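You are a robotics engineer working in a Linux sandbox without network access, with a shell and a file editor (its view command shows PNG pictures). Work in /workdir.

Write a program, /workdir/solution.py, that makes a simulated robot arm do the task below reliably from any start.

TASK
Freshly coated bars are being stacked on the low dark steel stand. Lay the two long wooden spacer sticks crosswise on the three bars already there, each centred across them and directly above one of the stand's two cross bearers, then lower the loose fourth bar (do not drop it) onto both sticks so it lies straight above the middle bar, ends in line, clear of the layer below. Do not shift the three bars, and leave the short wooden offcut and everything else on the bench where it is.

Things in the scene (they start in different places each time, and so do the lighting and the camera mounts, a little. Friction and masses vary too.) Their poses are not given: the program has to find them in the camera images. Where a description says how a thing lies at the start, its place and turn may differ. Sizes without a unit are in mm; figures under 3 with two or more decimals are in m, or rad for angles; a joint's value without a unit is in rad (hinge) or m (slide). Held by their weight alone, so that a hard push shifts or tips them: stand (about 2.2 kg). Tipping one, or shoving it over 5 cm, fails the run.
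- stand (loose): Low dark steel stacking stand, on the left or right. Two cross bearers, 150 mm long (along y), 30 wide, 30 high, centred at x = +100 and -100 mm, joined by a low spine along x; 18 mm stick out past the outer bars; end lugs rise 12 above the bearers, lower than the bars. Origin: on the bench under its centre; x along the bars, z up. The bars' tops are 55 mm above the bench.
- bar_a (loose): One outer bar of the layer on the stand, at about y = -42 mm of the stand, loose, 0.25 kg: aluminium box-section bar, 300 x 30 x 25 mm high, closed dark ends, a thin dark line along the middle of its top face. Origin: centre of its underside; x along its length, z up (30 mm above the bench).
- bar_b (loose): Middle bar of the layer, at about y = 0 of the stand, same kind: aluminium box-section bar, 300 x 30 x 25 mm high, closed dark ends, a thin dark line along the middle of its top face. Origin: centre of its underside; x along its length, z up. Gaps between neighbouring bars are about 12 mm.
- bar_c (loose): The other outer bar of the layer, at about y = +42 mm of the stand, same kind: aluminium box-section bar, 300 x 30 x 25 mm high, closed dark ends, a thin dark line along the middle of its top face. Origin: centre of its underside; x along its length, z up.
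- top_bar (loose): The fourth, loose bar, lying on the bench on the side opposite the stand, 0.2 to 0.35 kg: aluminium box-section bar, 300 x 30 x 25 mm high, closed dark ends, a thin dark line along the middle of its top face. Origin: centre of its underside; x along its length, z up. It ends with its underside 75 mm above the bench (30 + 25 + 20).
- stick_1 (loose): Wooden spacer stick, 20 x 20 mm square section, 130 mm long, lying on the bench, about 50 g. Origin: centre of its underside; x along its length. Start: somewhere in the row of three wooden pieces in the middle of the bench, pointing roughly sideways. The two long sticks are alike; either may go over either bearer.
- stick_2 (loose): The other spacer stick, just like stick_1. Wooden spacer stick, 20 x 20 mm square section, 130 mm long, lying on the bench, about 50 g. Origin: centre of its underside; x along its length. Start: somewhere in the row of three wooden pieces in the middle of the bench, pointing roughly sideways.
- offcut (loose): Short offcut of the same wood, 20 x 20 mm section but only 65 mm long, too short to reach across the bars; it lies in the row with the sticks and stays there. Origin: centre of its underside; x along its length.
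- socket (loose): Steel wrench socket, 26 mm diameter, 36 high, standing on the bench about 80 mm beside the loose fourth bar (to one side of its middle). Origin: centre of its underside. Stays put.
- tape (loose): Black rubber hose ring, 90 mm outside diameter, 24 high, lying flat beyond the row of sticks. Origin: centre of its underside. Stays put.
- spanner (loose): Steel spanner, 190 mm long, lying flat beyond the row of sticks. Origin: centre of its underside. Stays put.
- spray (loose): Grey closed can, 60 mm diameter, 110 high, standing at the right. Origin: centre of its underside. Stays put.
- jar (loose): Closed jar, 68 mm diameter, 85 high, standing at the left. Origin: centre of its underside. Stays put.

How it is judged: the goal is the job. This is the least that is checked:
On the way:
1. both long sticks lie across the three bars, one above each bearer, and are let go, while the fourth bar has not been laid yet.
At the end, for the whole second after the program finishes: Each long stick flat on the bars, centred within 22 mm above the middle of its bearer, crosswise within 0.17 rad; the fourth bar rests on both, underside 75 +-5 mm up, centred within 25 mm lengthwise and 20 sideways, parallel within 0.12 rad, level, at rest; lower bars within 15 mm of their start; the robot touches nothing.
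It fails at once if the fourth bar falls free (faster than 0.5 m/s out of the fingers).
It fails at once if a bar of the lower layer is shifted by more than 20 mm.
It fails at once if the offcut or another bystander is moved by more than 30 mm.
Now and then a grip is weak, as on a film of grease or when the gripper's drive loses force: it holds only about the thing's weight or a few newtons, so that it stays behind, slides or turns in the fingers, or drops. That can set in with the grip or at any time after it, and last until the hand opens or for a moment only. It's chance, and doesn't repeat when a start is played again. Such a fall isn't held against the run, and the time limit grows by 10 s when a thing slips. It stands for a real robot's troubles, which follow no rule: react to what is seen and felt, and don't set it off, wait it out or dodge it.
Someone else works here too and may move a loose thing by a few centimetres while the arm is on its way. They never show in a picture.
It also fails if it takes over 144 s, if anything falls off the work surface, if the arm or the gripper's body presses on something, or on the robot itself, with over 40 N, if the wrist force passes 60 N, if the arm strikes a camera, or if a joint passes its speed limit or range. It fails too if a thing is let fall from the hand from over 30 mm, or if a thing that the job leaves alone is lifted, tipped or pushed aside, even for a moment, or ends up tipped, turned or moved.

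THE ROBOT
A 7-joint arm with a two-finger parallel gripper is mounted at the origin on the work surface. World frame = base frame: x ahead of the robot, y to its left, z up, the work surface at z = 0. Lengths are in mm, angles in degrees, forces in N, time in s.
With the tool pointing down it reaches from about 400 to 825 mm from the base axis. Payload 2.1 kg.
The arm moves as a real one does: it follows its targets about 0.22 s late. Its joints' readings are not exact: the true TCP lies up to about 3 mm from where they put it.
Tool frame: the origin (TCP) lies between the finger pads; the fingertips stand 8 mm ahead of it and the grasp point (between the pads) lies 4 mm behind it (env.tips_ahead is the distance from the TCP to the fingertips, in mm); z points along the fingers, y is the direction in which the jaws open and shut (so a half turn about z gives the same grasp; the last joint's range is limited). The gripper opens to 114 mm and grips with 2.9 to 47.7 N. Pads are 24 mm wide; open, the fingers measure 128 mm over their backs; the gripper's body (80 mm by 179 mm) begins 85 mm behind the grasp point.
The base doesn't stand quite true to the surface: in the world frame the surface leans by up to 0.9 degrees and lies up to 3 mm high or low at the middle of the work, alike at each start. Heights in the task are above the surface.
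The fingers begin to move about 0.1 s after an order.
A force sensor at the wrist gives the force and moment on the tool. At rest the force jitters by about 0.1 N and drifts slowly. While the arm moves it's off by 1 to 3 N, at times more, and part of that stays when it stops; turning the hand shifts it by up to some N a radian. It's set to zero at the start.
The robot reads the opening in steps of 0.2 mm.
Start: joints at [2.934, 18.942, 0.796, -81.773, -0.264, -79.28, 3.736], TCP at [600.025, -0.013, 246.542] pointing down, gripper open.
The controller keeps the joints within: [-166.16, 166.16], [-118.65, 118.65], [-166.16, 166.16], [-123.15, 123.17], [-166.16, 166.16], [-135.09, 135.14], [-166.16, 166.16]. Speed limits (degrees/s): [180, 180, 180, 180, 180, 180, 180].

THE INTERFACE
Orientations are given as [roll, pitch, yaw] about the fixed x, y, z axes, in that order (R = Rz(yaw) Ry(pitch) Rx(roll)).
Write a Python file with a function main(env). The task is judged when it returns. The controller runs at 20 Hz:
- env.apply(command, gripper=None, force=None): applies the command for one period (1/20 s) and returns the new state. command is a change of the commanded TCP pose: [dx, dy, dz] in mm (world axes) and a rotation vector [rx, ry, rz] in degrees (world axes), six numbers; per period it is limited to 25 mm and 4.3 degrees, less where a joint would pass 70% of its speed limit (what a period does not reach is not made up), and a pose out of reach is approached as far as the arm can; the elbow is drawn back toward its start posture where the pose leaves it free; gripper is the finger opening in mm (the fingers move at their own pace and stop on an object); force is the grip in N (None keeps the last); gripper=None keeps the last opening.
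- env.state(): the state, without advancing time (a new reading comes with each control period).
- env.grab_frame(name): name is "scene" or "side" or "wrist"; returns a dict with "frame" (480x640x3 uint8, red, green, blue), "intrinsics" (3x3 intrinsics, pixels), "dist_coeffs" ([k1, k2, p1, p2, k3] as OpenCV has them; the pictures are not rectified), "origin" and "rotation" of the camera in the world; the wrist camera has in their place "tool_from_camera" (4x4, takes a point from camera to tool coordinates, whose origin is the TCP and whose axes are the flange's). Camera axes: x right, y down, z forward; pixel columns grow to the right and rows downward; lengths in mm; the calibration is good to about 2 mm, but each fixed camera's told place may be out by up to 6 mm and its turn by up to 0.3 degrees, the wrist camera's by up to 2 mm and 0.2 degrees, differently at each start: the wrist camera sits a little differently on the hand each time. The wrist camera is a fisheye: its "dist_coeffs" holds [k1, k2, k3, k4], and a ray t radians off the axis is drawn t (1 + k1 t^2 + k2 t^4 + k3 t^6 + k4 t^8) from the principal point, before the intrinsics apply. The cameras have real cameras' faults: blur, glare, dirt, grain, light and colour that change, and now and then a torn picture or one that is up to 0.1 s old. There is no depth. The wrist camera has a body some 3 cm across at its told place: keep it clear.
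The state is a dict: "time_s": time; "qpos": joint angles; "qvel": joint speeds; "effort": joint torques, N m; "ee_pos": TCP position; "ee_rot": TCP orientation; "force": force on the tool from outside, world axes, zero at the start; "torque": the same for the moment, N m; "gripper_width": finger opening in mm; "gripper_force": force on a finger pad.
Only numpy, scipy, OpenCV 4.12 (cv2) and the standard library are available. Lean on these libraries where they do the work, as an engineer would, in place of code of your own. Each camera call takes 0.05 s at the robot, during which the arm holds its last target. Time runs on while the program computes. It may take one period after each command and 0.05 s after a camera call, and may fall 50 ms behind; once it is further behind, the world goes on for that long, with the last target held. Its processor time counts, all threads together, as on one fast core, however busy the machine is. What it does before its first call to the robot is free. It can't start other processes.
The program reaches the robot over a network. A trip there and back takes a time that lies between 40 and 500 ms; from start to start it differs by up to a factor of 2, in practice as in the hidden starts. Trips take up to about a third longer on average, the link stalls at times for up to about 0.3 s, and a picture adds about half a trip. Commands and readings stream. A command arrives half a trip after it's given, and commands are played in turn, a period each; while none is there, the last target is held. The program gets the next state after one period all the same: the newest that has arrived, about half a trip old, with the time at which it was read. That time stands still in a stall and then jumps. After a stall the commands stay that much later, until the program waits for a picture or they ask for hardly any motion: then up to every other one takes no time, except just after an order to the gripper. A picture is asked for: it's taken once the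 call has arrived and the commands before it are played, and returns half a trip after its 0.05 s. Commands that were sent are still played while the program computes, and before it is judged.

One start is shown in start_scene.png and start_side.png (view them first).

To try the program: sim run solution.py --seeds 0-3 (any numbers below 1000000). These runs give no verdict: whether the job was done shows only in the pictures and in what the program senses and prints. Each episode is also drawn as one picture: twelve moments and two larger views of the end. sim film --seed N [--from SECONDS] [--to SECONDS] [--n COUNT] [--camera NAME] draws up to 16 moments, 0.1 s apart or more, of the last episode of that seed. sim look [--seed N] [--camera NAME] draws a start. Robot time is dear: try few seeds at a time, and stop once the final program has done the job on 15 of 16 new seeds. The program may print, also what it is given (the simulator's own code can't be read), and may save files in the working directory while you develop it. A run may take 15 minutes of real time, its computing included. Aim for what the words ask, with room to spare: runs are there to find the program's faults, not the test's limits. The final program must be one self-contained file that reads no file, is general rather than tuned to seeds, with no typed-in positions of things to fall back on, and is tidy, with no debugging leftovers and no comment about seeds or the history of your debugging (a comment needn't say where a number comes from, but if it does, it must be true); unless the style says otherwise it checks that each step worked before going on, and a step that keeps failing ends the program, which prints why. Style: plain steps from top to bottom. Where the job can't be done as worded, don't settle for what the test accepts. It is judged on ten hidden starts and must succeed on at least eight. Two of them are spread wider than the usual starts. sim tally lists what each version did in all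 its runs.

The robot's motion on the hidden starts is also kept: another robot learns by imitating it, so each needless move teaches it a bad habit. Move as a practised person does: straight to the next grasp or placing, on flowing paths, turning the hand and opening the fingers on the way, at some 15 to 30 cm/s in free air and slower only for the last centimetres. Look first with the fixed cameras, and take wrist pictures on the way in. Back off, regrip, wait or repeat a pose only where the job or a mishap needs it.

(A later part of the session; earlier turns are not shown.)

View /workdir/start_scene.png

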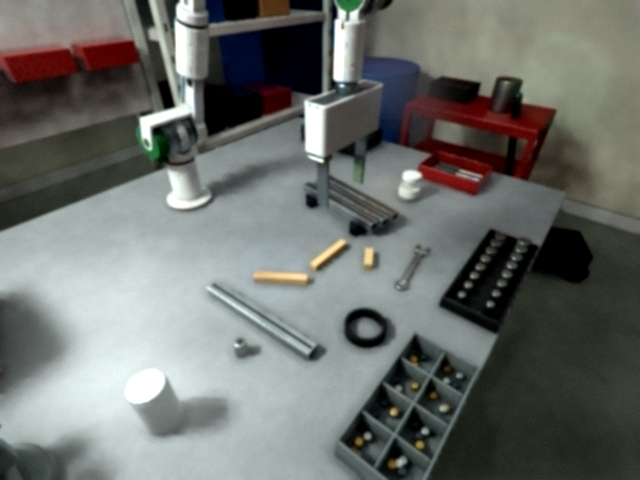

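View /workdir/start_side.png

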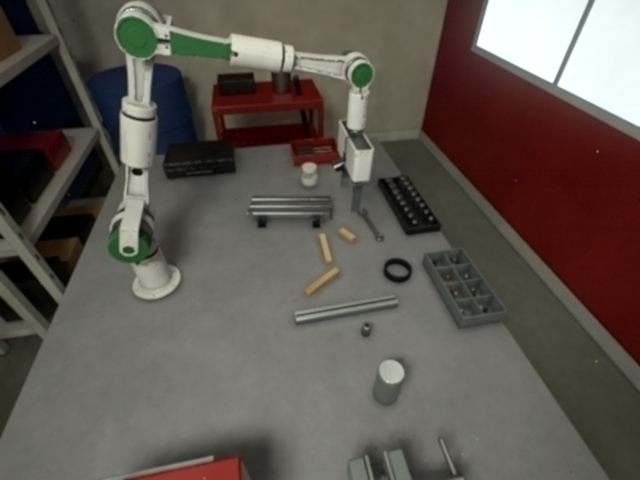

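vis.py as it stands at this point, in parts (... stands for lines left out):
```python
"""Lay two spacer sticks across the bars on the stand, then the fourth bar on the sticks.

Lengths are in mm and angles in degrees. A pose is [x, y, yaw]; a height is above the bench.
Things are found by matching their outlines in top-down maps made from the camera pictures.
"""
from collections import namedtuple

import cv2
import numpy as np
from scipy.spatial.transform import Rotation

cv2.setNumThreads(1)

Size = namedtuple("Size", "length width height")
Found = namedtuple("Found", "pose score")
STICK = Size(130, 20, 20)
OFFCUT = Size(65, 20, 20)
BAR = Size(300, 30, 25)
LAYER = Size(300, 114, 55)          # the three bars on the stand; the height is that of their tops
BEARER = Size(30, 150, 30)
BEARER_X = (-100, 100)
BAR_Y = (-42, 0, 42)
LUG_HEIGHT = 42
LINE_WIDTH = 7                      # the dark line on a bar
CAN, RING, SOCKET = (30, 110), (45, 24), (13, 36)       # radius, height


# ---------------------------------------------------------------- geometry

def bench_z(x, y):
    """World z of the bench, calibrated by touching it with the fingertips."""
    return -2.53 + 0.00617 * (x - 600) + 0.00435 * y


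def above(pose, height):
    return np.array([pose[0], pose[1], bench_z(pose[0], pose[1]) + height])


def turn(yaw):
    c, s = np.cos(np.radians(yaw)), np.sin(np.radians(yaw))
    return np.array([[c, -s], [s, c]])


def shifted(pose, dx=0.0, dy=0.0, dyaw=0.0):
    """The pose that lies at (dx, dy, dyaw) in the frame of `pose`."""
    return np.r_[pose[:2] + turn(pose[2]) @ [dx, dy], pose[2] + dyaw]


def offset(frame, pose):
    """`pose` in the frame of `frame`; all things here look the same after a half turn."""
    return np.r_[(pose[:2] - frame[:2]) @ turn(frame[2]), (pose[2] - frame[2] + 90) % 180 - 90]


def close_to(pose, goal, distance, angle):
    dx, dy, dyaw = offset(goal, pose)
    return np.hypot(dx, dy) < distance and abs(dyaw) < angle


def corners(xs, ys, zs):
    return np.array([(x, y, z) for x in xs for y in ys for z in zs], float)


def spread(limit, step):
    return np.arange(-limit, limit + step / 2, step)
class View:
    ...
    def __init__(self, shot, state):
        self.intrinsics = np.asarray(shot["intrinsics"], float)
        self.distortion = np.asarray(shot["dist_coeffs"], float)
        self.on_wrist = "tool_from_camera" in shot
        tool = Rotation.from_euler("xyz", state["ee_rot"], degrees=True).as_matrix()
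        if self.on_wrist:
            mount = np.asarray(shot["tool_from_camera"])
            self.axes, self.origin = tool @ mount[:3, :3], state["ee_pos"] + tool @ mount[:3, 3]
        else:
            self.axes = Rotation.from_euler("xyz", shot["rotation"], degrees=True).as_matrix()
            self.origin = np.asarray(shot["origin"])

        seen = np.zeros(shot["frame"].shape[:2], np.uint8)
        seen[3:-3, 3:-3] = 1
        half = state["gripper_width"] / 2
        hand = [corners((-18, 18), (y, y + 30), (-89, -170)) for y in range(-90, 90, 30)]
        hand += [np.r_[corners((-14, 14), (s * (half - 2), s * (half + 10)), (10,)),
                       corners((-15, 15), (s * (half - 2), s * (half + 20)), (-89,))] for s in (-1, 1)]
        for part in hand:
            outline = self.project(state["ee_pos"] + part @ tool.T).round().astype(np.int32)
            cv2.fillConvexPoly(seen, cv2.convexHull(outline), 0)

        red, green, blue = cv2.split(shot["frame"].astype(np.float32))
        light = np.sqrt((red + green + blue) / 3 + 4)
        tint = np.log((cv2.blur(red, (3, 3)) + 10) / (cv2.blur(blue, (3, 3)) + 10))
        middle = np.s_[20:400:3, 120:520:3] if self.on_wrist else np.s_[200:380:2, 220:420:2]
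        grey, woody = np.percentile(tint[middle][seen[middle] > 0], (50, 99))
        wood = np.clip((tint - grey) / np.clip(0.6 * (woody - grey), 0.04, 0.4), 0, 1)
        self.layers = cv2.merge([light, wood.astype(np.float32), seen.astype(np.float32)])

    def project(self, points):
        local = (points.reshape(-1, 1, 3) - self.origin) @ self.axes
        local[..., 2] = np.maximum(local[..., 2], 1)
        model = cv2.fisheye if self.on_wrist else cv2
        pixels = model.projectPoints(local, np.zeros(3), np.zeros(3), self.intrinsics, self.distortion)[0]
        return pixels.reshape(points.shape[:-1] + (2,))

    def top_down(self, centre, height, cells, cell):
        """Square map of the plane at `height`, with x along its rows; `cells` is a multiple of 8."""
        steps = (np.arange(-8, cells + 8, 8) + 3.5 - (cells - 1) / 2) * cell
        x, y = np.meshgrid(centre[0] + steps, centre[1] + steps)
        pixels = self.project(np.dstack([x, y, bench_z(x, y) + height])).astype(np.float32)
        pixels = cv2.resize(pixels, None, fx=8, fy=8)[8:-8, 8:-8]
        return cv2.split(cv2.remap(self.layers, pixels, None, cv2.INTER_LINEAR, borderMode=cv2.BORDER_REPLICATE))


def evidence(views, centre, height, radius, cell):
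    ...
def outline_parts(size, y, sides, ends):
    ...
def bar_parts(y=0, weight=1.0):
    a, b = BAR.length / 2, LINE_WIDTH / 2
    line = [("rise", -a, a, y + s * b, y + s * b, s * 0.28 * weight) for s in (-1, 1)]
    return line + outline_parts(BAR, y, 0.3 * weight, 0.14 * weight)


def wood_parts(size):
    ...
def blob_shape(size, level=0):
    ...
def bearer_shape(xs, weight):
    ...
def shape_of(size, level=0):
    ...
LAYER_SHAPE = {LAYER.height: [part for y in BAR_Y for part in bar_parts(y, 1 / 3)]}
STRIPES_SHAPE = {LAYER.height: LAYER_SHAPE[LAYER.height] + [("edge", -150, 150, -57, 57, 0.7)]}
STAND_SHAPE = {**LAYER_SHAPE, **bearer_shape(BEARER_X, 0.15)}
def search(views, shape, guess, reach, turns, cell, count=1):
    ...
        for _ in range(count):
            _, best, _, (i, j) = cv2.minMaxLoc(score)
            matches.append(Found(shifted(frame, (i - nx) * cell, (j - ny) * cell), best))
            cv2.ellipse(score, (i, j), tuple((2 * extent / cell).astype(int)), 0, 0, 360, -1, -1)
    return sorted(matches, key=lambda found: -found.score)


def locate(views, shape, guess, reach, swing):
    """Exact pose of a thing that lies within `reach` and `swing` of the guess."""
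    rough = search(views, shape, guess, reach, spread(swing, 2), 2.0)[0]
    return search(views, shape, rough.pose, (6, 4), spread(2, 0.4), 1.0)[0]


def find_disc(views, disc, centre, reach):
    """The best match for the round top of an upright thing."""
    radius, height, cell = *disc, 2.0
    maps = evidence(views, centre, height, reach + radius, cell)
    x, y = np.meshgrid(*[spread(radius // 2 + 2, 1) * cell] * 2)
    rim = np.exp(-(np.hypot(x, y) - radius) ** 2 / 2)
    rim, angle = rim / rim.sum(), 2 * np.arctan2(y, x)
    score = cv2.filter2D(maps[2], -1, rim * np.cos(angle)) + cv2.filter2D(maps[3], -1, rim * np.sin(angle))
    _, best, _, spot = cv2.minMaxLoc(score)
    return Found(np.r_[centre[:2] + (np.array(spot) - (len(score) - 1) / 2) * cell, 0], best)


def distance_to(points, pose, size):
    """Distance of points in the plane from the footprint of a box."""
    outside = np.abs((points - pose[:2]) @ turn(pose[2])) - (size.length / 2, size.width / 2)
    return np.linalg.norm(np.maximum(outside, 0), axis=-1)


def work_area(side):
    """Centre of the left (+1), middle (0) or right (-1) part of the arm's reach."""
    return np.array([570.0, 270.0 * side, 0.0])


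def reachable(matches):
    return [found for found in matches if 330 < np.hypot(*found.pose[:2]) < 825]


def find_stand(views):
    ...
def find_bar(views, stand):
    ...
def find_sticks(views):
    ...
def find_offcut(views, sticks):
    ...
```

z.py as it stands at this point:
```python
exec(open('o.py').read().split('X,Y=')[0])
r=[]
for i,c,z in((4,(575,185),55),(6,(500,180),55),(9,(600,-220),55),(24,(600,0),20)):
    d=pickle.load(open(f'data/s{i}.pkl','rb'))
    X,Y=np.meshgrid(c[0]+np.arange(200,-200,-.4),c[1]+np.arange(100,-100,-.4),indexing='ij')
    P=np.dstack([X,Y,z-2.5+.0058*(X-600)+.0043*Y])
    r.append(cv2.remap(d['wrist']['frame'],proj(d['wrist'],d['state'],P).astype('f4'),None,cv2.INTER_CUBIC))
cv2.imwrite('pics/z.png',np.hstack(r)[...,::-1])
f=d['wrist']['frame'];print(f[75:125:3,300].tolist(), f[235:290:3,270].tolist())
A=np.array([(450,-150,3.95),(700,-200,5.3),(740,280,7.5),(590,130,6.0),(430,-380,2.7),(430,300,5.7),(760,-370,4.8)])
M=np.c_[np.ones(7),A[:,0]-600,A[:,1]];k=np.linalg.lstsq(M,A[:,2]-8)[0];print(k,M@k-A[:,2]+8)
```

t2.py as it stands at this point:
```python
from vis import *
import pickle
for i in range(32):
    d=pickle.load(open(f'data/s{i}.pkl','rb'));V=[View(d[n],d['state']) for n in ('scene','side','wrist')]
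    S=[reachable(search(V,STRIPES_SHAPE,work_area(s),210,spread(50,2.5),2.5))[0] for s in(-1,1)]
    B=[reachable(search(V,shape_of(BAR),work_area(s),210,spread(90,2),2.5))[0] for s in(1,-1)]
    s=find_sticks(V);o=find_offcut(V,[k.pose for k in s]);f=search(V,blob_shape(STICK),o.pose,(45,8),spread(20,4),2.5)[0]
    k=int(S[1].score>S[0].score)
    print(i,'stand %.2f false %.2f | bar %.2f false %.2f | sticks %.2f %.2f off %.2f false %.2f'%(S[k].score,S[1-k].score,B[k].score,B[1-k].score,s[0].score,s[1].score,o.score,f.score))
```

```bash
cd /workdir; python3 - <<'E'
s=open('vis.py').read()
s=s[:s.index('def distance_to')]
s=s.replace("from collections import namedtuple\n","from collections import namedtuple\nfrom dataclasses import dataclass\n")
s=s.replace("0.28 * weight","0.22 * weight").replace("0.3 * weight, 0.14 * weight","0.38 * weight, 0.18 * weight")
s=s.replace('''# radius, height
''','''# radius, height

TIP_GAP = 4.5                       # fingertips above the underside of what they hold
FINGER = Size(24, 8, 97)            # the height is that of the gripper's body above the tips
BODY = Size(80, 179, 0)
YAW_RANGE = 150                     # hand against the arm's own heading
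SPEED, SLOW, ACCELERATION = 280, 45, 700
PATH_UNITS = np.array([1, 1, 1, 3.6, 3.6])              # mm of path per unit of x, y, z, yaw, pitch
PERIOD = 0.05
TRIES = 4

# How each kind is handled: room beside it for the open fingers, grip force, height of the
# fingertips above it for the wrist picture, and heights of its underside when carried.
Handling = namedtuple("Handling", "room force look_from straight_up carry")
HANDLING = {STICK: Handling(9, 14, 42, 45, 118), BAR: Handling(16, 22, 120, 95, 132)}


class Mishap(Exception):
    """A step went wrong in a way that another try may put right."""


class Failure(Exception):
    """The job cannot go on."""


@dataclass(eq=False)
class Piece:
    name: str
    size: Size
    pose: np.ndarray
    level: float = 0.0              # height of the middle of its underside
    pitch: float = 0.0              # positive when its +x end is the lower one
''')
s=s.replace('''def corners(''','''def distance_to(points, pose, size):
    """Distance of points in the plane from the footprint of a box."""
    outside = np.abs((points - pose[:2]) @ turn(pose[2])) - (size.length / 2, size.width / 2)
    return np.linalg.norm(np.maximum(outside, 0), axis=-1)


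def grid(pose, xs, ys=(0,)):
    return np.array([(x, y) for x in xs for y in ys]) @ turn(pose[2]).T + pose[:2]


def corners(''')
a=s.index("        seen = np.zeros(");b=s.index("    def project")
s=s[:a]+'''        self.seen = np.zeros(shot["frame"].shape[:2], np.float32)
        self.seen[3:-3, 3:-3] = 1
        half = state["gripper_width"] / 2
        hand = [corners((-16, 16), (y, y + 30), (-89, -170)) for y in range(-90, 90, 30)]
        hand += [np.r_[corners((-14, 14), (s * (half - 2), s * (half + 10)), (10,)),
                       corners((-15, 15), (s * (half - 2), s * (half + 16)), (-89,))] for s in (-1, 1)]
        for part in hand:
            self.hide(state["ee_pos"] + part @ tool.T)

        red, green, blue = cv2.split(shot["frame"].astype(np.float32))
        self.light = np.sqrt((red + green + blue) / 3 + 4)
        tint = np.log((cv2.blur(red, (3, 3)) + 10) / (cv2.blur(blue, (3, 3)) + 10))
        middle = np.s_[20:400:3, 120:520:3] if self.on_wrist else np.s_[200:380:2, 220:420:2]
        grey, woody = np.percentile(tint[middle][self.seen[middle] > 0], (50, 99))
        self.wood = np.clip((tint - grey) / np.clip(0.7 * (woody - grey), 0.04, 0.5), 0, 1).astype(np.float32)

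    def hide(self, points):
        """Ignore what lies behind the convex body with these corners."""
        cv2.fillConvexPoly(self.seen, cv2.convexHull(self.project(points).round().astype(np.int32)), 0)

'''+s[b:]
s=s.replace("        return cv2.split(cv2.remap(self.layers, pixels, None, cv2.INTER_LINEAR, borderMode=cv2.BORDER_REPLICATE))",
"        return [cv2.remap(image, pixels, None, cv2.INTER_LINEAR, borderMode=cv2.BORDER_REPLICATE)\n                for image in (self.light, self.wood, self.seen)]")
a=s.index("def locate");b=s.index("def find_disc")
s=s[:a]+'''def refine(views, shape, rough):
    return search(views, shape, rough, (6, 4), spread(2, 0.4), 1.0)[0]


def best_free(matches, size, taken=()):
    """The best match within the arm's reach that is not one of the pieces already known."""
    for found in matches:
        line = grid(found.pose, spread(size.length / 2, 5))
        if 320 < np.hypot(*found.pose[:2]) < 840 and all(
                np.mean(distance_to(line, other.pose, other.size) < 6) < 0.4 for other in taken):
            return found
    return Found(matches[0].pose, -1.0)


'''+s[b:]
s+='''# ---------------------------------------------------------------- what lies where

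def work_area(side):
    """Centre of the left (+1), middle (0) or right (-1) part of the arm's reach."""
    return np.array([570.0, 290.0 * side, 0.0])


def find_stand_and_bar(views):
    """The stand is on one side and the loose bar on the other: take the way round that fits best."""
    pairs = [(best_free(search(views, STRIPES_SHAPE, work_area(side), 230, spread(50, 2.5), 2.5), LAYER),
              best_free(search(views, shape_of(BAR), work_area(-side), 230, spread(90, 2), 2.5), BAR))
             for side in (-1, 1)]
    stand, bar = max(pairs, key=lambda pair: pair[0].score + pair[1].score)
    if stand.score < 0.22 or bar.score < 0.15 or distance_to(bar.pose[:2], stand.pose, LAYER) < 30:
        raise Mishap("the stand and the loose bar cannot both be made out")
    stand = search(views, STAND_SHAPE, stand.pose, (30, 6), spread(2, 1), 2.0)[0]
    return Piece("stand", LAYER, stand.pose), Piece("bar", BAR, bar.pose)


def find_wood(views):
    """The two sticks and the offcut, which is the piece that the short outline suits best."""
    matches = search(views, blob_shape(STICK), work_area(0), 280, spread(90, 4), 2.5, 3)
    pieces, as_offcut, shortness = [], [], []
    for _ in range(3):
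        long = best_free(matches, STICK, pieces)
        short = best_free(search(views, blob_shape(OFFCUT), long.pose, (45, 15), spread(45, 5), 2.5), OFFCUT, pieces)
        if max(long.score, short.score) < 0.4:
            raise Mishap("three pieces of wood cannot be made out")
        pieces.append(Piece("stick", STICK, long.pose))
        as_offcut.append(Piece("offcut", OFFCUT, short.pose))
        shortness.append(short.score - long.score)
    shortest = int(np.argmax(shortness))
    return pieces[:shortest] + pieces[shortest + 1:], as_offcut[shortest]


class Bench:
    """What is known of the things on the bench."""

    def __init__(self, views):
        self.stand, self.bar = find_stand_and_bar(views)
        self.sticks, self.offcut = find_wood(views)
        self.middle_bar = []        # its measured poses in the frame of the stand
        self.discs = {}
        self.note_disc(views, CAN, work_area(-1), 230, 0.27)
        self.note_disc(views, RING, work_area(0), 260, 0.3)
        self.note_disc(views, SOCKET, self.bar.pose, 100, 0.3)

    def note_disc(self, views, disc, centre, reach, least_score):
        found = find_disc(views, disc, centre, reach)
        if found.score > least_score:
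            self.discs[disc] = found.pose[:2]

    def others(self, piece):
        return [other for other in (self.stand, self.bar, self.offcut, *self.sticks) if other is not piece]

    def lookalikes(self, piece):
        if piece.size == BAR:
            return []
        return [other for other in (self.offcut, *self.sticks) if other is not piece]

    def surroundings(self, piece, points):
        """For each thing but the piece: the height of its top and its distances from the points."""
        return ([(other.level + other.size.height, distance_to(points, other.pose, other.size))
                 for other in self.others(piece)]
                + [(LUG_HEIGHT, distance_to(points, shifted(self.stand.pose, x), BEARER)) for x in BEARER_X]
                + [(height, np.maximum(np.linalg.norm(points - centre, axis=1) - radius, 0))
                   for (radius, height), centre in self.discs.items()])

    def resting(self, piece):
        """Level and pitch at which the piece comes to rest on whatever lies under it."""
        xs = spread(piece.size.length / 2 - 3, 2)
        ground = np.max([top * (gaps < 3) for top, gaps in self.surroundings(piece, grid(piece.pose, xs))], axis=0)
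        pitches = spread(35, 1)
        levels = (ground + np.outer(np.tan(np.radians(pitches)), xs)).max(1)
        best = np.argmin(levels + 0.01 * np.abs(pitches))
        return levels[best], pitches[best]

    def goal(self, bearer_x):
        """Pose and level for the stick above that bearer or, given None, for the fourth bar."""
        if bearer_x is None:
            return shifted(self.stand.pose, *np.median(self.middle_bar, axis=0)), LAYER.height + STICK.height
        return shifted(self.stand.pose, bearer_x, 0, 90), LAYER.height

    def see_piece(self, view, piece, least_score):
        """Find a piece in a wrist picture, even if it has been moved a little."""
        shape = shape_of(piece.size, piece.level)
        matches = search([view], shape, piece.pose, 60, spread(36, 1.5 if piece.size == BAR else 4), 2.0, 2)
        rough = best_free(matches, piece.size, self.lookalikes(piece))
        found = refine([view], shape, rough.pose)
        if rough.score < 0 or found.score < least_score:
            return False
        piece.pose = found.pose
        return True

    def see_neighbours(self, view, piece):
        for other in self.others(piece):
            near = distance_to(piece.pose[:2], other.pose, other.size) < 70
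            if near and other is not self.stand:
                self.see_piece(view, other, 0.55)
        for disc in (RING, SOCKET):
            self.note_disc([view], disc, piece.pose, 70 + disc[0], 0.5)

    def see_stand(self, view, bearer_x):
        """Find the stand from above: the bars give its line, the bearers its place along that line."""
        rough = search([view], STAND_SHAPE, self.stand.pose, 55, spread(15, 1.5), 2.0)[0]
        found = refine([view], STAND_SHAPE, rough.pose)
        if found.score < 0.15:
            return False
        bearers = bearer_shape(BEARER_X if bearer_x is None else [bearer_x], 1.0)
        along = search([view], bearers, found.pose, (9, 0), [0], 1.0)[0]
        pose = along.pose if along.score > 0.08 else found.pose
        if bearer_x is not None:
            middle = search([view], {LAYER.height: bar_parts()}, pose, (10, 4), spread(1.2, 0.4), 1.0)[0]
            self.middle_bar.append(offset(pose, middle.pose))
        self.stand.pose = pose
        return True

    def find_again(self, views, piece, hand):
        """Look for a piece that got away, around where it lay and where the hand is now."""
        centre = np.r_[(piece.pose[:2] + hand[:2]) / 2, 0]
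        reach = np.linalg.norm(piece.pose[:2] - hand[:2]) / 2 + 150
        shape, step, least_score = (shape_of, 2, 0.17) if piece.size == BAR else (blob_shape, 4, 0.35)
        options = []
        for level in (0, 25, LAYER.height, LAYER.height + STICK.height):
            hidden_by_stand = level < LAYER.height and piece.size == BAR
            taken = [Piece("layer", Size(300, 100, 0), self.stand.pose)] if hidden_by_stand else self.lookalikes(piece)
            matches = search(views, shape(piece.size, level), centre, reach, spread(90, step), 2.5, 3)
            options.append((best_free(matches, piece.size, taken), level))
        found, level = max(options, key=lambda option: option[0].score)
        if found.score < least_score:
            raise Mishap(f"the {piece.name} is nowhere to be seen")
        piece.pose = found.pose
        piece.level, piece.pitch = self.resting(piece) if level else (0, 0)


# ---------------------------------------------------------------- the arm

def orientation(point):
    return Rotation.from_euler("xyz", [180, point[4], point[3]], degrees=True)


def rounded(points):
    """A dense path along the points, with each corner replaced by a curve."""
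    path, t = [points[0]], np.linspace(0, 1, 30)[:, None]
    for i in range(1, len(points) - 1):
        ends = []
        for j in (i - 1, i + 1):
            leg = points[j] - points[i]
            upright = np.hypot(*leg[:2]) < 1e-6
            ends.append(points[i] + leg * (1 if upright else min(0.5, 90 / np.linalg.norm(leg[:3]))))
        path += list((1 - t) ** 2 * ends[0] + 2 * t * (1 - t) * points[i] + t ** 2 * ends[1])
    return path + [points[-1]]


def timed(path, slow_end):
    """One point of the path for each control period, speeding up and slowing down smoothly."""
    path = np.array(path)
    along = np.r_[0, np.cumsum(np.linalg.norm(np.diff(path, axis=0) * PATH_UNITS, axis=1) + 1e-6)]
    done = np.linspace(0, along[-1], 400)
    left = along[-1] - done
    speed = np.minimum(SPEED, np.sqrt(2 * ACCELERATION * np.minimum(done, 0.7 * left)))
    if slow_end:
        speed = np.minimum(speed, np.sqrt(SLOW ** 2 + ACCELERATION * np.maximum(left - slow_end, 0)))
    times = np.r_[0, np.cumsum(2 * np.diff(done) / (speed[1:] + speed[:-1]))]
    ticks = np.linspace(0, times[-1], int(times[-1] / PERIOD) + 2)[1:]
    return np.column_stack([np.interp(np.interp(ticks, times, done), along, axis) for axis in path.T])


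class Arm:
    """Streams targets to the robot. A point is the TCP's [x, y, z, yaw, pitch]."""

    def __init__(self, env):
        self.env = env
        self.state = env.state()
        self.target = np.r_[self.state["ee_pos"], self.state["ee_rot"][2], 0.0]
        self.opening, self.force = None, None
        self.held = None

    def point(self, pose, tip_height, pitch=0.0):
        """The point that puts the fingertips at that height above the pose."""
        point = np.r_[above(pose, tip_height), pose[2], pitch]
        point[:3] -= orientation(point).apply([0, 0, self.env.tips_ahead])
        return point

    @property
    def pose(self):
        return self.target[[0, 1, 3]]

    @property
    def tip_height(self):
        return self.target[2] - self.env.tips_ahead - bench_z(*self.target[:2])

    def step(self, point):
        rotation = (orientation(point) * orientation(self.target).inv()).as_rotvec(degrees=True)
        command = np.r_[point[:3] - self.target[:3], rotation]
        self.state = self.env.apply(command, gripper=self.opening, force=self.force)
        self.target = np.array(point)

    def wait(self, seconds, until=lambda: False):
        for _ in range(round(seconds / PERIOD)):
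            self.step(self.target)
            if until():
                return True
        return False

    def lost_hold(self):
        return self.held is not None and self.state["gripper_width"] < self.held.size.width - 8

    def check_hold(self):
        if self.lost_hold():
            piece, self.held = self.held, None
            raise Mishap(f"the {piece.name} slipped out of the fingers")

    def follow(self, path, slow_end=0, force_limit=np.inf):
        """Move along a path. Returns False, with the pressure taken off, if something is in the way."""
        force = self.state["force"]
        for point in timed([self.target, *path], slow_end):
            stride = point - self.target
            self.step(point)
            if self.lost_hold():
                for share in (0.8, 0.6, 0.4, 0.2):
                    self.step(self.target + share * stride * (stride[2] > -1))
                self.check_hold()
            if np.linalg.norm(self.state["force"] - force) > force_limit:
                self.step(np.r_[self.target[:2], self.state["ee_pos"][2], self.target[3:]])
                return False
        return True

    def travel(self, pose, tip_height, straight_up=0, over=0):
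        """Go straight up to one height of the fingertips, then in an arc over another, to the pose."""
        start = self.target + [0, 0, max(straight_up - self.tip_height, 0), 0, 0]
        points = [start, self.point(pose, tip_height)]
        if over > tip_height:
            points.insert(1, self.point(pose, over))
        if over > self.tip_height:
            points.insert(1, np.r_[start[:2], self.point(start, over)[2], start[3], 0])
        self.follow(rounded(points))

    def look(self, *cameras):
        """Take pictures; the arm is at rest by then, so its reading also corrects the target."""
        views = []
        for camera in cameras:
            shot = self.env.grab_frame(camera)
            self.state = self.env.state()
            views.append(View(shot, self.state))
        self.check_hold()
        return views

    def look_down(self):
        self.wait(0.35)
        view, = self.look("wrist")
        self.target[:4] = *self.state["ee_pos"], self.target[3] + wrapped(self.state["ee_rot"][2] - self.target[3])
        return view


def wrapped(angle):
    return (angle + 180) % 360 - 180


def hand_yaws(pose):
    """The yaws within the wrist's range that put the jaws across a thing at this pose."""
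    heading = np.degrees(np.arctan2(pose[1], pose[0]))
    return [yaw for yaw in pose[2] % 180 + np.arange(-360, 360, 180) if abs(yaw - heading) < YAW_RANGE]


def facing(pose, yaw_now, then=None):
    """The pose with the hand yaw that needs the least turning, on to the pose `then` if one is given."""
    def turning(yaw):
        onward = 0 if then is None else min(abs(later - yaw) + 0.3 * abs(later) for later in hand_yaws(then))
        return abs(yaw - yaw_now) + 0.6 * onward
    return np.r_[pose[:2], min(hand_yaws(pose), key=turning)]


# ---------------------------------------------------------------- the steps of the job

def survey(arm):
    for _ in range(TRIES):
        try:
            return Bench(arm.look("scene", "side", "wrist"))
        except Mishap as mishap:
            print(f"Looking again: {mishap}.")
    raise Failure("the things for the job could not be found")


def approach(arm, bench, piece, goal):
    """Bring the open hand above the piece and find it exactly."""
    handling = HANDLING[piece.size]
    arm.opening = piece.size.width + 2 * handling.room
    for _ in range(3):
        expected = facing(piece.pose, arm.pose[2], goal)
        height = piece.level + piece.size.height + handling.look_from
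        if np.linalg.norm(expected[:2] - arm.pose[:2]) > 70:
            arm.travel(expected, height, straight_up=82, over=max(height, 105))
        else:
            arm.travel(expected, height, straight_up=min(height, arm.tip_height + 30))
        view = arm.look_down()
        seen = bench.see_piece(view, piece, 0.2 if piece.pitch else 0.3 if piece.size == BAR else 0.4)
        if seen and close_to(piece.pose, expected, 35 if piece.size == BAR else 18, 15):
            bench.see_neighbours(view, piece)
            return
    raise Mishap(f"the {piece.name} is not where it was seen before")


def plan_grasp(bench, piece, pose):
    """Where along the piece, how wide open and how high to take it, so as to touch nothing else."""
    size, room = piece.size, HANDLING[piece.size].room

    def merit(option):
        along, opening = option
        ys = [s * (opening / 2 + y) for s in (-1, 1) for y in (0, FINGER.width)]
        fingers = grid(shifted(pose, along), spread(FINGER.length / 2, 4), ys)
        gaps = [gap.min() for top, gap in bench.surroundings(piece, fingers) if top > piece.level + 2]
        return min(gaps + [7]) - 0.12 * abs(along) + 0.3 * opening

    alongs = spread(24 if size == STICK else 16, 4)
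    along, opening = max(((x, size.width + 2 * r) for x in alongs for r in range(5, room + 1)), key=merit)
    tip_gap = TIP_GAP
    if CAN in bench.discs and distance_to(bench.discs[CAN], shifted(pose, along), BODY) < CAN[0] + 12:
        tip_gap = np.clip(CAN[1] + 2 - FINGER.height - piece.level, TIP_GAP, size.height - 6)
    return along, opening, tip_gap


def pick_up(arm, bench, piece):
    """Go down, close the fingers and check the grip. Returns the fingertips' height on the piece."""
    pose = facing(piece.pose, arm.pose[2])
    pitch = piece.pitch * np.cos(np.radians(pose[2] - piece.pose[2]))
    along, arm.opening, tip_gap = plan_grasp(bench, piece, pose)
    pose, level = shifted(pose, along), piece.level - along * np.tan(np.radians(pitch))
    top = level + piece.size.height
    curve = rounded([arm.target, arm.point(pose, top + 30, pitch), arm.point(pose, top + 14, pitch)])
    if not arm.follow(curve + [arm.point(pose, level + tip_gap, pitch)], slow_end=14, force_limit=12):
        raise Mishap(f"the fingers met something on the way to the {piece.name}")
    arm.wait(0.1)

    arm.opening, arm.force = 0, HANDLING[piece.size].force
    firm = arm.wait(1.6, until=lambda: arm.state["gripper_force"] > 0.6 * arm.force)
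    width = arm.state["gripper_width"]
    if not firm or not piece.size.width - 7 < width < piece.size.width + 9:
        raise Mishap(f"no firm grip on the {piece.name} (fingers at {width:.0f} mm)")
    arm.held = piece
    return tip_gap


def carry(arm, bench, piece, bearer_x, tip_gap):
    """Carry the piece above its place and look again. Returns the hand's pose for laying it."""
    handling = HANDLING[piece.size]
    hand_on_piece = offset(facing(piece.pose, arm.pose[2]), arm.pose) * (1, 0, 0)
    goal = facing(bench.goal(bearer_x)[0], arm.pose[2])
    arm.travel(shifted(goal, *hand_on_piece), handling.carry + tip_gap,
               max(handling.straight_up, piece.level + 25) + tip_gap, handling.carry + tip_gap)
    for _ in range(TRIES):
        view = arm.look_down()
        level = arm.tip_height - tip_gap
        held = shifted(arm.pose, *-hand_on_piece)
        found = search([view], shape_of(piece.size, level), held, (30 if piece.size == STICK else 0, 4), [0], 1.0)[0]
        held = found.pose if found.score > 0.25 else held
        for x in spread(piece.size.length / 2 - 5, 10):
            section = grid(held, (x - 9, x + 9), (-piece.size.width / 2 - 2, piece.size.width / 2 + 2))
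            view.hide(np.array([above(spot, level + z) for spot in section for z in (0, piece.size.height)]))
        if bench.see_stand(view, bearer_x):
            return shifted(facing(bench.goal(bearer_x)[0], arm.pose[2]), *offset(held, arm.pose))
    raise Failure("the stand cannot be made out from above")


def set_down(arm, pose, tip_height):
    """Lower the held piece until it is felt to bear on something, then let go."""
    piece, hanging = arm.held, arm.state["force"][2]

    def bearing():
        return arm.state["force"][2] - hanging > (3.0 if piece.size == BAR else 1.8)

    curve = rounded([arm.target, arm.point(pose, tip_height + 35), arm.point(pose, tip_height + 18)])
    touched = not arm.follow(curve + [arm.point(pose, tip_height - 1.5)], slow_end=14, force_limit=15)
    for _ in range(5):
        if touched or arm.wait(1.0, until=bearing):
            break
        arm.check_hold()
        arm.follow([arm.target - [0, 0, 2, 0, 0]])
    else:
        raise Failure(f"nothing bears the {piece.name} where it should lie")
    arm.held, arm.opening = None, piece.size.width + 2 * HANDLING[piece.size].room


def check_laid(arm, bench, piece, bearer_x):
    """See that the piece, let go, lies where it should. The bar only shows whole from higher up."""
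    goal, piece.level = bench.goal(bearer_x)
    piece.pose, piece.pitch = goal, 0
    if piece.size == BAR:
        arm.wait(0.25)
        arm.travel(arm.pose, piece.level + BAR.height + HANDLING[BAR].look_from)
    if not any(bench.see_piece(arm.look_down(), piece, 0.3) for _ in range(2)):
        raise Mishap(f"the {piece.name} cannot be seen in its place")
    if not close_to(piece.pose, goal, 10, 4):
        raise Mishap(f"the {piece.name} lies off its place")


def lay(arm, bench, piece, bearer_x=None):
    """Lay a stick above a bearer, or the bar on the sticks; after a mishap, find it and start over."""
    for attempt in range(TRIES):
        try:
            if attempt:
                bench.find_again(arm.look("scene", "side", "wrist"), piece, arm.pose)
            approach(arm, bench, piece, bench.goal(bearer_x)[0])
            tip_gap = pick_up(arm, bench, piece)
            hand = carry(arm, bench, piece, bearer_x, tip_gap)
            set_down(arm, hand, bench.goal(bearer_x)[1] + tip_gap)
            check_laid(arm, bench, piece, bearer_x)
            return
        except Mishap as mishap:
            print(f"At {arm.state['time_s']:.1f} s: {mishap}.")
            arm.opening = piece.size.width + 2 * HANDLING[piece.size].room
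            arm.wait(0.3)
            arm.travel(arm.pose, max(arm.tip_height, 160), straight_up=120)
    raise Failure(f"the {piece.name} could not be laid in {TRIES} tries")


def main(env):
    arm = Arm(env)
    try:
        bench = survey(arm)

        # Each stick goes to the bearer at its own end of the stand, the farther stick first.
        stand = bench.stand.pose
        jobs = zip(sorted(bench.sticks, key=lambda stick: offset(stand, stick.pose)[0]), BEARER_X)
        for stick, bearer_x in sorted(jobs, key=lambda job: -abs(offset(stand, job[0].pose)[1])):
            lay(arm, bench, stick, bearer_x)

        lay(arm, bench, bench.bar)
        print("Both sticks and the fourth bar are laid.")
    except Failure as failure:
        print(f"Stopped: {failure}.")
'''
open('solution.py','w').write(s)
E
cat > devtail.py <<'E'

# ---- development wrapper
import pickle as _p, traceback as _tb
np.set_printoptions(precision=1,suppress=True)
_main=main
class _Env:
    def __init__(s,e): s.e=e; s.tips_ahead=e.tips_ahead; s.log=[]; s.shots=[]; s.calls=[]; s.grips=0; s.n=0; s.g=None
    def state(s): r=s.e.state(); s.calls.append(r); return r
    def apply(s,c,gripper=None,force=None):
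        if gripper==0 and s.g!=0: s.grips+=1; s.n=0
        s.g=gripper; s.n+=1
        if gripper==0 and s.grips in _DROP and 0<=s.n-_DROP[s.grips]<7: gripper=42
        r=s.e.apply(c,gripper=gripper,force=force); s.log.append((c,gripper,r)); s.calls.append(r); return r
    def grab_frame(s,n):
        f=s.e.grab_frame(n); s.shots.append((n,f,s.e.state())); s.calls.append(f); return f
def main(env):
    global refine,check_laid
    e=_Env(env); fits=[]; r0,c0=refine,check_laid
    def refine(v,sh,g):
        f=r0(v,sh,g); fits.append((len(e.shots)-1,sh,f.pose,f.score)); print('  t%.1f pic%d h%d'%(env.state()['time_s'],len(e.shots)-1,list(sh)[0]),f.pose,'%.2f'%f.score,end=';'); return f
    def check_laid(a,b,p,x):
        try: c0(a,b,p,x)
        finally: print('\nLAID',p.name,offset(b.goal(x)[0],p.pose),'stand',b.stand.pose,'mid',b.middle_bar[-1])
    try: _main(e)
    except Exception: print(_tb.format_exc())
    finally:
        k=int(e.shots[0][1]['origin'][0]*1000); print('KEY',k)
        _p.dump((e.log,e.shots,fits,e.calls),open('data/r_%d.pkl'%k,'wb'))
E
cat > run.sh <<'E'
#!/bin/bash
(cat solution.py; echo "_DROP={$2}"; cat devtail.py) > dev.py
sim run dev.py --seeds $1 | tee last.log | grep -v -e KEY -e printed:
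cat last.log >> all.log
awk '/^seed/{s=$2+0} /KEY/{print "mv data/r_"$NF".pkl data/r"s".pkl"}' last.log | sh
E
cat > show.py <<'E'
from solution import *
import pickle,sys
T=[]
for a in sys.argv[1:]:
  sd,*sel=a.split(':');log,shots,fits,_=pickle.load(open(f'data/r{sd}.pkl','rb'))
  for i in (map(int,sel[0].split(',')) if sel else range(3,len(shots))):
    n,f,s=shots[i];v=View(f,s);im=f['frame'].copy()
    for j,sh,pose,sc in fits:
      if j==i:
        for h,parts in sh.items():
          for ft,x0,x1,y0,y1,w in parts:
            if ft=='edge':
              P=np.array([above(shifted(pose,*q),h) for q in np.linspace((x0,y0),(x1,y1),int(np.hypot(x1-x0,y1-y0)/4)+2)])
              for p in v.project(P): cv2.circle(im,tuple(p.round().astype(int)),1,(255,0,0),-1)
    cv2.putText(im,f'{sd}:{i} t={s["time_s"]:.1f}',(5,470),0,.7,(255,255,0),2);T.append(im)
T+=[T[0]*0]*(-len(T)%3)
cv2.imwrite('pics/z.png',np.vstack([np.hstack(T[i:i+3]) for i in range(0,len(T),3)])[...,::-1])
E
chmod +x run.sh
cat > t2.py <<'E'
from solution import *
import pickle,time
np.set_printoptions(precision=0,suppress=True)
for i in range(32):
    d=pickle.load(open(f'data/s{i}.pkl','rb'));t=time.time();V=[View(d[n],d['state']) for n in ('scene','side','wrist')]
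    b=Bench(V);print(i,b.stand.pose,b.bar.pose,b.offcut.pose,b.discs.get(CAN),[np.array(plan_grasp(b,p,p.pose)).tolist() for p in (*b.sticks,b.bar)],round(time.time()-t,1))
E
python3 t2.py && ./run.sh 3 && python3 show.py 3
```

View /workdir/pics/z.png

```text
0 [574. 305.  -8.] [ 603. -240.  -58.] [578.  18.  90.] [ 593. -405.] [[0.0, 38.0, 4.5], [0.0, 38.0, 4.5], [0.0, 62.0, 4.5]] 0.5
1 [ 620. -342.   10.] [532. 387. -78.] [643.  22.  85.] [ 629. -479.] [[0.0, 38.0, 4.5], [0.0, 38.0, 4.5], [0.0, 62.0, 4.5]] 0.5
2 [405. 230. -11.] [ 474. -310.   16.] [696. -71.  82.] [ 597. -405.] [[0.0, 38.0, 4.5], [0.0, 38.0, 4.5], [0.0, 62.0, 4.5]] 0.5
3 [ 602. -226.    2.] [563. 314. -38.] [522. -19. -87.] [ 609. -399.] [[0.0, 38.0, 4.5], [0.0, 38.0, 4.5], [0.0, 62.0, 4.5]] 0.5
4 [575. 190.  -9.] [ 604. -349.   38.] [456.   4. -82.] [ 587. -509.] [[0.0, 38.0, 4.5], [0.0, 38.0, 4.5], [0.0, 62.0, 4.5]] 0.5
5 [ 522. -354.   -5.] [493. 279. -82.] [636. 120. -82.] [ 587. -501.] [[0.0, 38.0, 4.5], [0.0, 38.0, 4.5], [0.0, 62.0, 4.5]] 0.5
6 [538. 176.  -4.] [ 568. -265.   10.] [ 720. -145.   69.] [ 565. -413.] [[0.0, 38.0, 4.5], [0.0, 38.0, 4.5], [0.0, 62.0, 4.5]] 0.5
7 [ 446. -253.   -6.] [569. 311.  58.] [599. -42.  49.] [ 575. -397.] [[0.0, 38.0, 4.5], [0.0, 38.0, 4.5], [0.0, 62.0, 4.5]] 0.4
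8 [397. 243.   8.] [ 594. -222.   14.] [521. -33.  62.] [ 563. -475.] [[0.0, 38.0, 4.5], [0.0, 38.0, 4.5], [0.0, 62.0, 4.5]] 0.5
9 [ 570. -207.    5.] [531. 247.   8.] [644. -50.  74.] [ 587. -455.] [[0.0, 38.0, 4.5], [0.0, 38.0, 4.5], [0.0, 62.0, 4.5]] 0.5
10 [602. 319.  -8.] [ 558. -334.   84.] [464.  26. -67.] [ 619. -443.] [[0.0, 38.0, 4.5], [0.0, 38.0, 4.5], [0.0, 62.0, 4.5]] 0.4
11 [375. 333. -12.] [ 406. -157.  -50.] [415. -40.  59.] [ 639. -405.] [[0.0, 38.0, 4.5], [0.0, 38.0, 4.5], [0.0, 62.0, 4.5]] 0.4
12 [ 608. -268.   -8.] [475. 427. -64.] [622. -10.  84.] [ 607. -467.] [[0.0, 38.0, 4.5], [0.0, 38.0, 4.5], [0.0, 62.0, 4.5]] 0.4
13 [ 476. -274.   -6.] [526. 385. -64.] [662. -21. -74.] [ 553. -419.] [[0.0, 38.0, 4.5], [0.0, 38.0, 4.5], [0.0, 62.0, 4.5]] 0.4
14 [ 453. -358.    8.] [425. 225.  -6.] [472.   1. -86.] [ 573. -491.] [[0.0, 38.0, 4.5], [0.0, 38.0, 4.5], [0.0, 62.0, 4.5]] 0.4
15 [425. 260.  -9.] [ 487. -306.   82.] [651. -35.  70.] [ 601. -419.] [[0.0, 38.0, 4.5], [0.0, 38.0, 4.5], [0.0, 62.0, 4.5]] 0.4
16 [ 438. -362.   -4.] [469. 336.  40.] [546.  30. -66.] [ 647. -509.] [[0.0, 38.0, 4.5], [0.0, 38.0, 4.5], [0.0, 62.0, 4.5]] 0.5
17 [612. 256.  -2.] [ 483. -181.    6.] [655.   4. -74.] [ 545. -459.] [[0.0, 38.0, 4.5], [0.0, 38.0, 4.5], [12.0, 62.0, 4.5]] 0.4
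18 [ 572. -290.   -9.] [570. 315.  36.] [637.  32.  73.] [ 557. -421.] [[0.0, 38.0, 4.5], [0.0, 38.0, 4.5], [0.0, 62.0, 4.5]] 0.4
19 [ 394. -220.  -10.] [495. 404.  82.] [406. -14.  81.] [ 557. -423.] [[0.0, 38.0, 4.5], [0.0, 38.0, 4.5], [0.0, 62.0, 4.5]] 0.4
20 [ 542. -332.    1.] [458. 373. -22.] [643. -28.  86.] [ 589. -463.] [[0.0, 38.0, 4.5], [0.0, 38.0, 4.5], [0.0, 62.0, 4.5]] 0.4
21 [627. 272.  -9.] [ 400. -295.  -64.] [427.  16. -84.] [ 579. -465.] [[0.0, 38.0, 4.5], [0.0, 38.0, 4.5], [0.0, 62.0, 4.5]] 0.4
22 [ 521. -237.    2.] [446. 197.  38.] [484. -39.  77.] [ 613. -411.] [[0.0, 38.0, 4.5], [0.0, 38.0, 4.5], [0.0, 62.0, 4.5]] 0.4
23 [621. 353.  -8.] [ 486. -259.    6.] [444.   9. -91.] [ 627. -431.] [[0.0, 38.0, 4.5], [0.0, 38.0, 4.5], [0.0, 62.0, 4.5]] 0.4
24 [ 620. -212.    0.] [421. 350.  50.] [508. -21. -87.] [ 601. -483.] [[0.0, 38.0, 4.5], [0.0, 38.0, 4.5], [0.0, 62.0, 4.5]] 0.4
25 [392. 256.  -5.] [ 551. -320.  -78.] [558.  54. -72.] [ 447. -361.] [[0.0, 38.0, 4.5], [0.0, 38.0, 4.5], [0.0, 62.0, 15.0]] 0.4
26 [430. 223.   6.] [ 562. -306.   80.] [670.  38.  78.] [ 615. -449.] [[0.0, 38.0, 4.5], [0.0, 38.0, 4.5], [0.0, 62.0, 4.5]] 0.5
27 [ 539. -194.   -4.] [565. 264.  38.] [522.   6. -75.] [ 601. -459.] [[0.0, 38.0, 4.5], [0.0, 38.0, 4.5], [0.0, 62.0, 4.5]] 0.4
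28 [583. 351. -10.] [ 418. -209.   -6.] [517.  42.  62.] [ 537. -469.] [[0.0, 38.0, 4.5], [0.0, 38.0, 4.5], [0.0, 62.0, 4.5]] 0.4
29 [380. 208.  -6.] [ 406. -164.   60.] [446.  57. -76.] [ 613. -461.] [[0.0, 38.0, 4.5], [0.0, 38.0, 4.5], [0.0, 62.0, 4.5]] 0.4
30 [617. 359.   2.] [ 553. -271.   12.] [543.  19.  88.] [ 603. -439.] [[0.0, 38.0, 4.5], [0.0, 38.0, 4.5], [0.0, 62.0, 4.5]] 0.5
31 [ 584. -238.   -1.] [609. 231. -40.] [440.   4. -81.] [ 561. -429.] [[0.0, 38.0, 4.5], [0.0, 38.0, 4.5], [0.0, 62.0, 4.5]] 0.5
seed 3: ran (52.13 s, 1.15 s of it while the program computed)
  peaks (forces smoothed over 0.04 s; joint_speed as a share of its limit): {'wrist_N': 8.7, 'joint_speed': 0.43}; upsets: ['stick_1 was moved 25 mm at 3.2 s']
      t4.4 pic3 h20 [575.4  58.7   2.8] 0.81;  t4.4 pic3 h20 [ 525.9  -51.8 -117. ] 0.43;  t9.7 pic4 h55 [ 600.3 -228.1    1.9] 0.43;  t12.4 pic5 h75 [ 499.  -221.4   91.9] 0.65;
    LAID stick [10.  1.  0.] stand [ 600.3 -228.1    1.9] mid [1. 0. 0.]
    At 12.4 s: the stick lies off its place.
      t17.3 pic9 h75 [ 500.3 -232.8  -88. ] 0.71;  t20.8 pic10 h55 [ 600.3 -228.1    1.9] 0.41;  t23.4 pic11 h75 [ 500.1 -222.4   91.9] 0.64;
    LAID stick [9. 0. 0.] stand [ 600.3 -228.1    1.9] mid [1. 1. 0.]
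      t26.3 pic12 h20 [571.5 -67.5  12.8] 0.46;  t27.9 pic13 h20 [570.8 -62.6   7.6] 0.76;  t27.9 pic13 h20 [521.8  -8.2 -85.8] 0.45;  t32.9 pic14 h55 [ 650.2 -225.4    2.3] 0.40;  t35.8 pic15 h75 [ 751.2 -222.3   92.3] 0.61;
    LAID stick [-1. -1.  0.] stand [ 650.2 -225.4    2.3] mid [10.  1.  0.]
      t39.7 pic16 h25 [564.9 314.3 -37.6] 0.61;  t46.6 pic17 h55 [ 658.2 -225.3    1.6] 0.16;  t50.6 pic18 h100 [ 652.2 -225.5    1.6] 0.67;
    LAID bar [ 0. -1.  0.] stand [ 651.2 -225.5    1.6] mid [10.  1.  0.]
    Both sticks and the fourth bar are laid.
seed 3 drawn, picture: /workdir/pics/film_35_3.png
1 run
```

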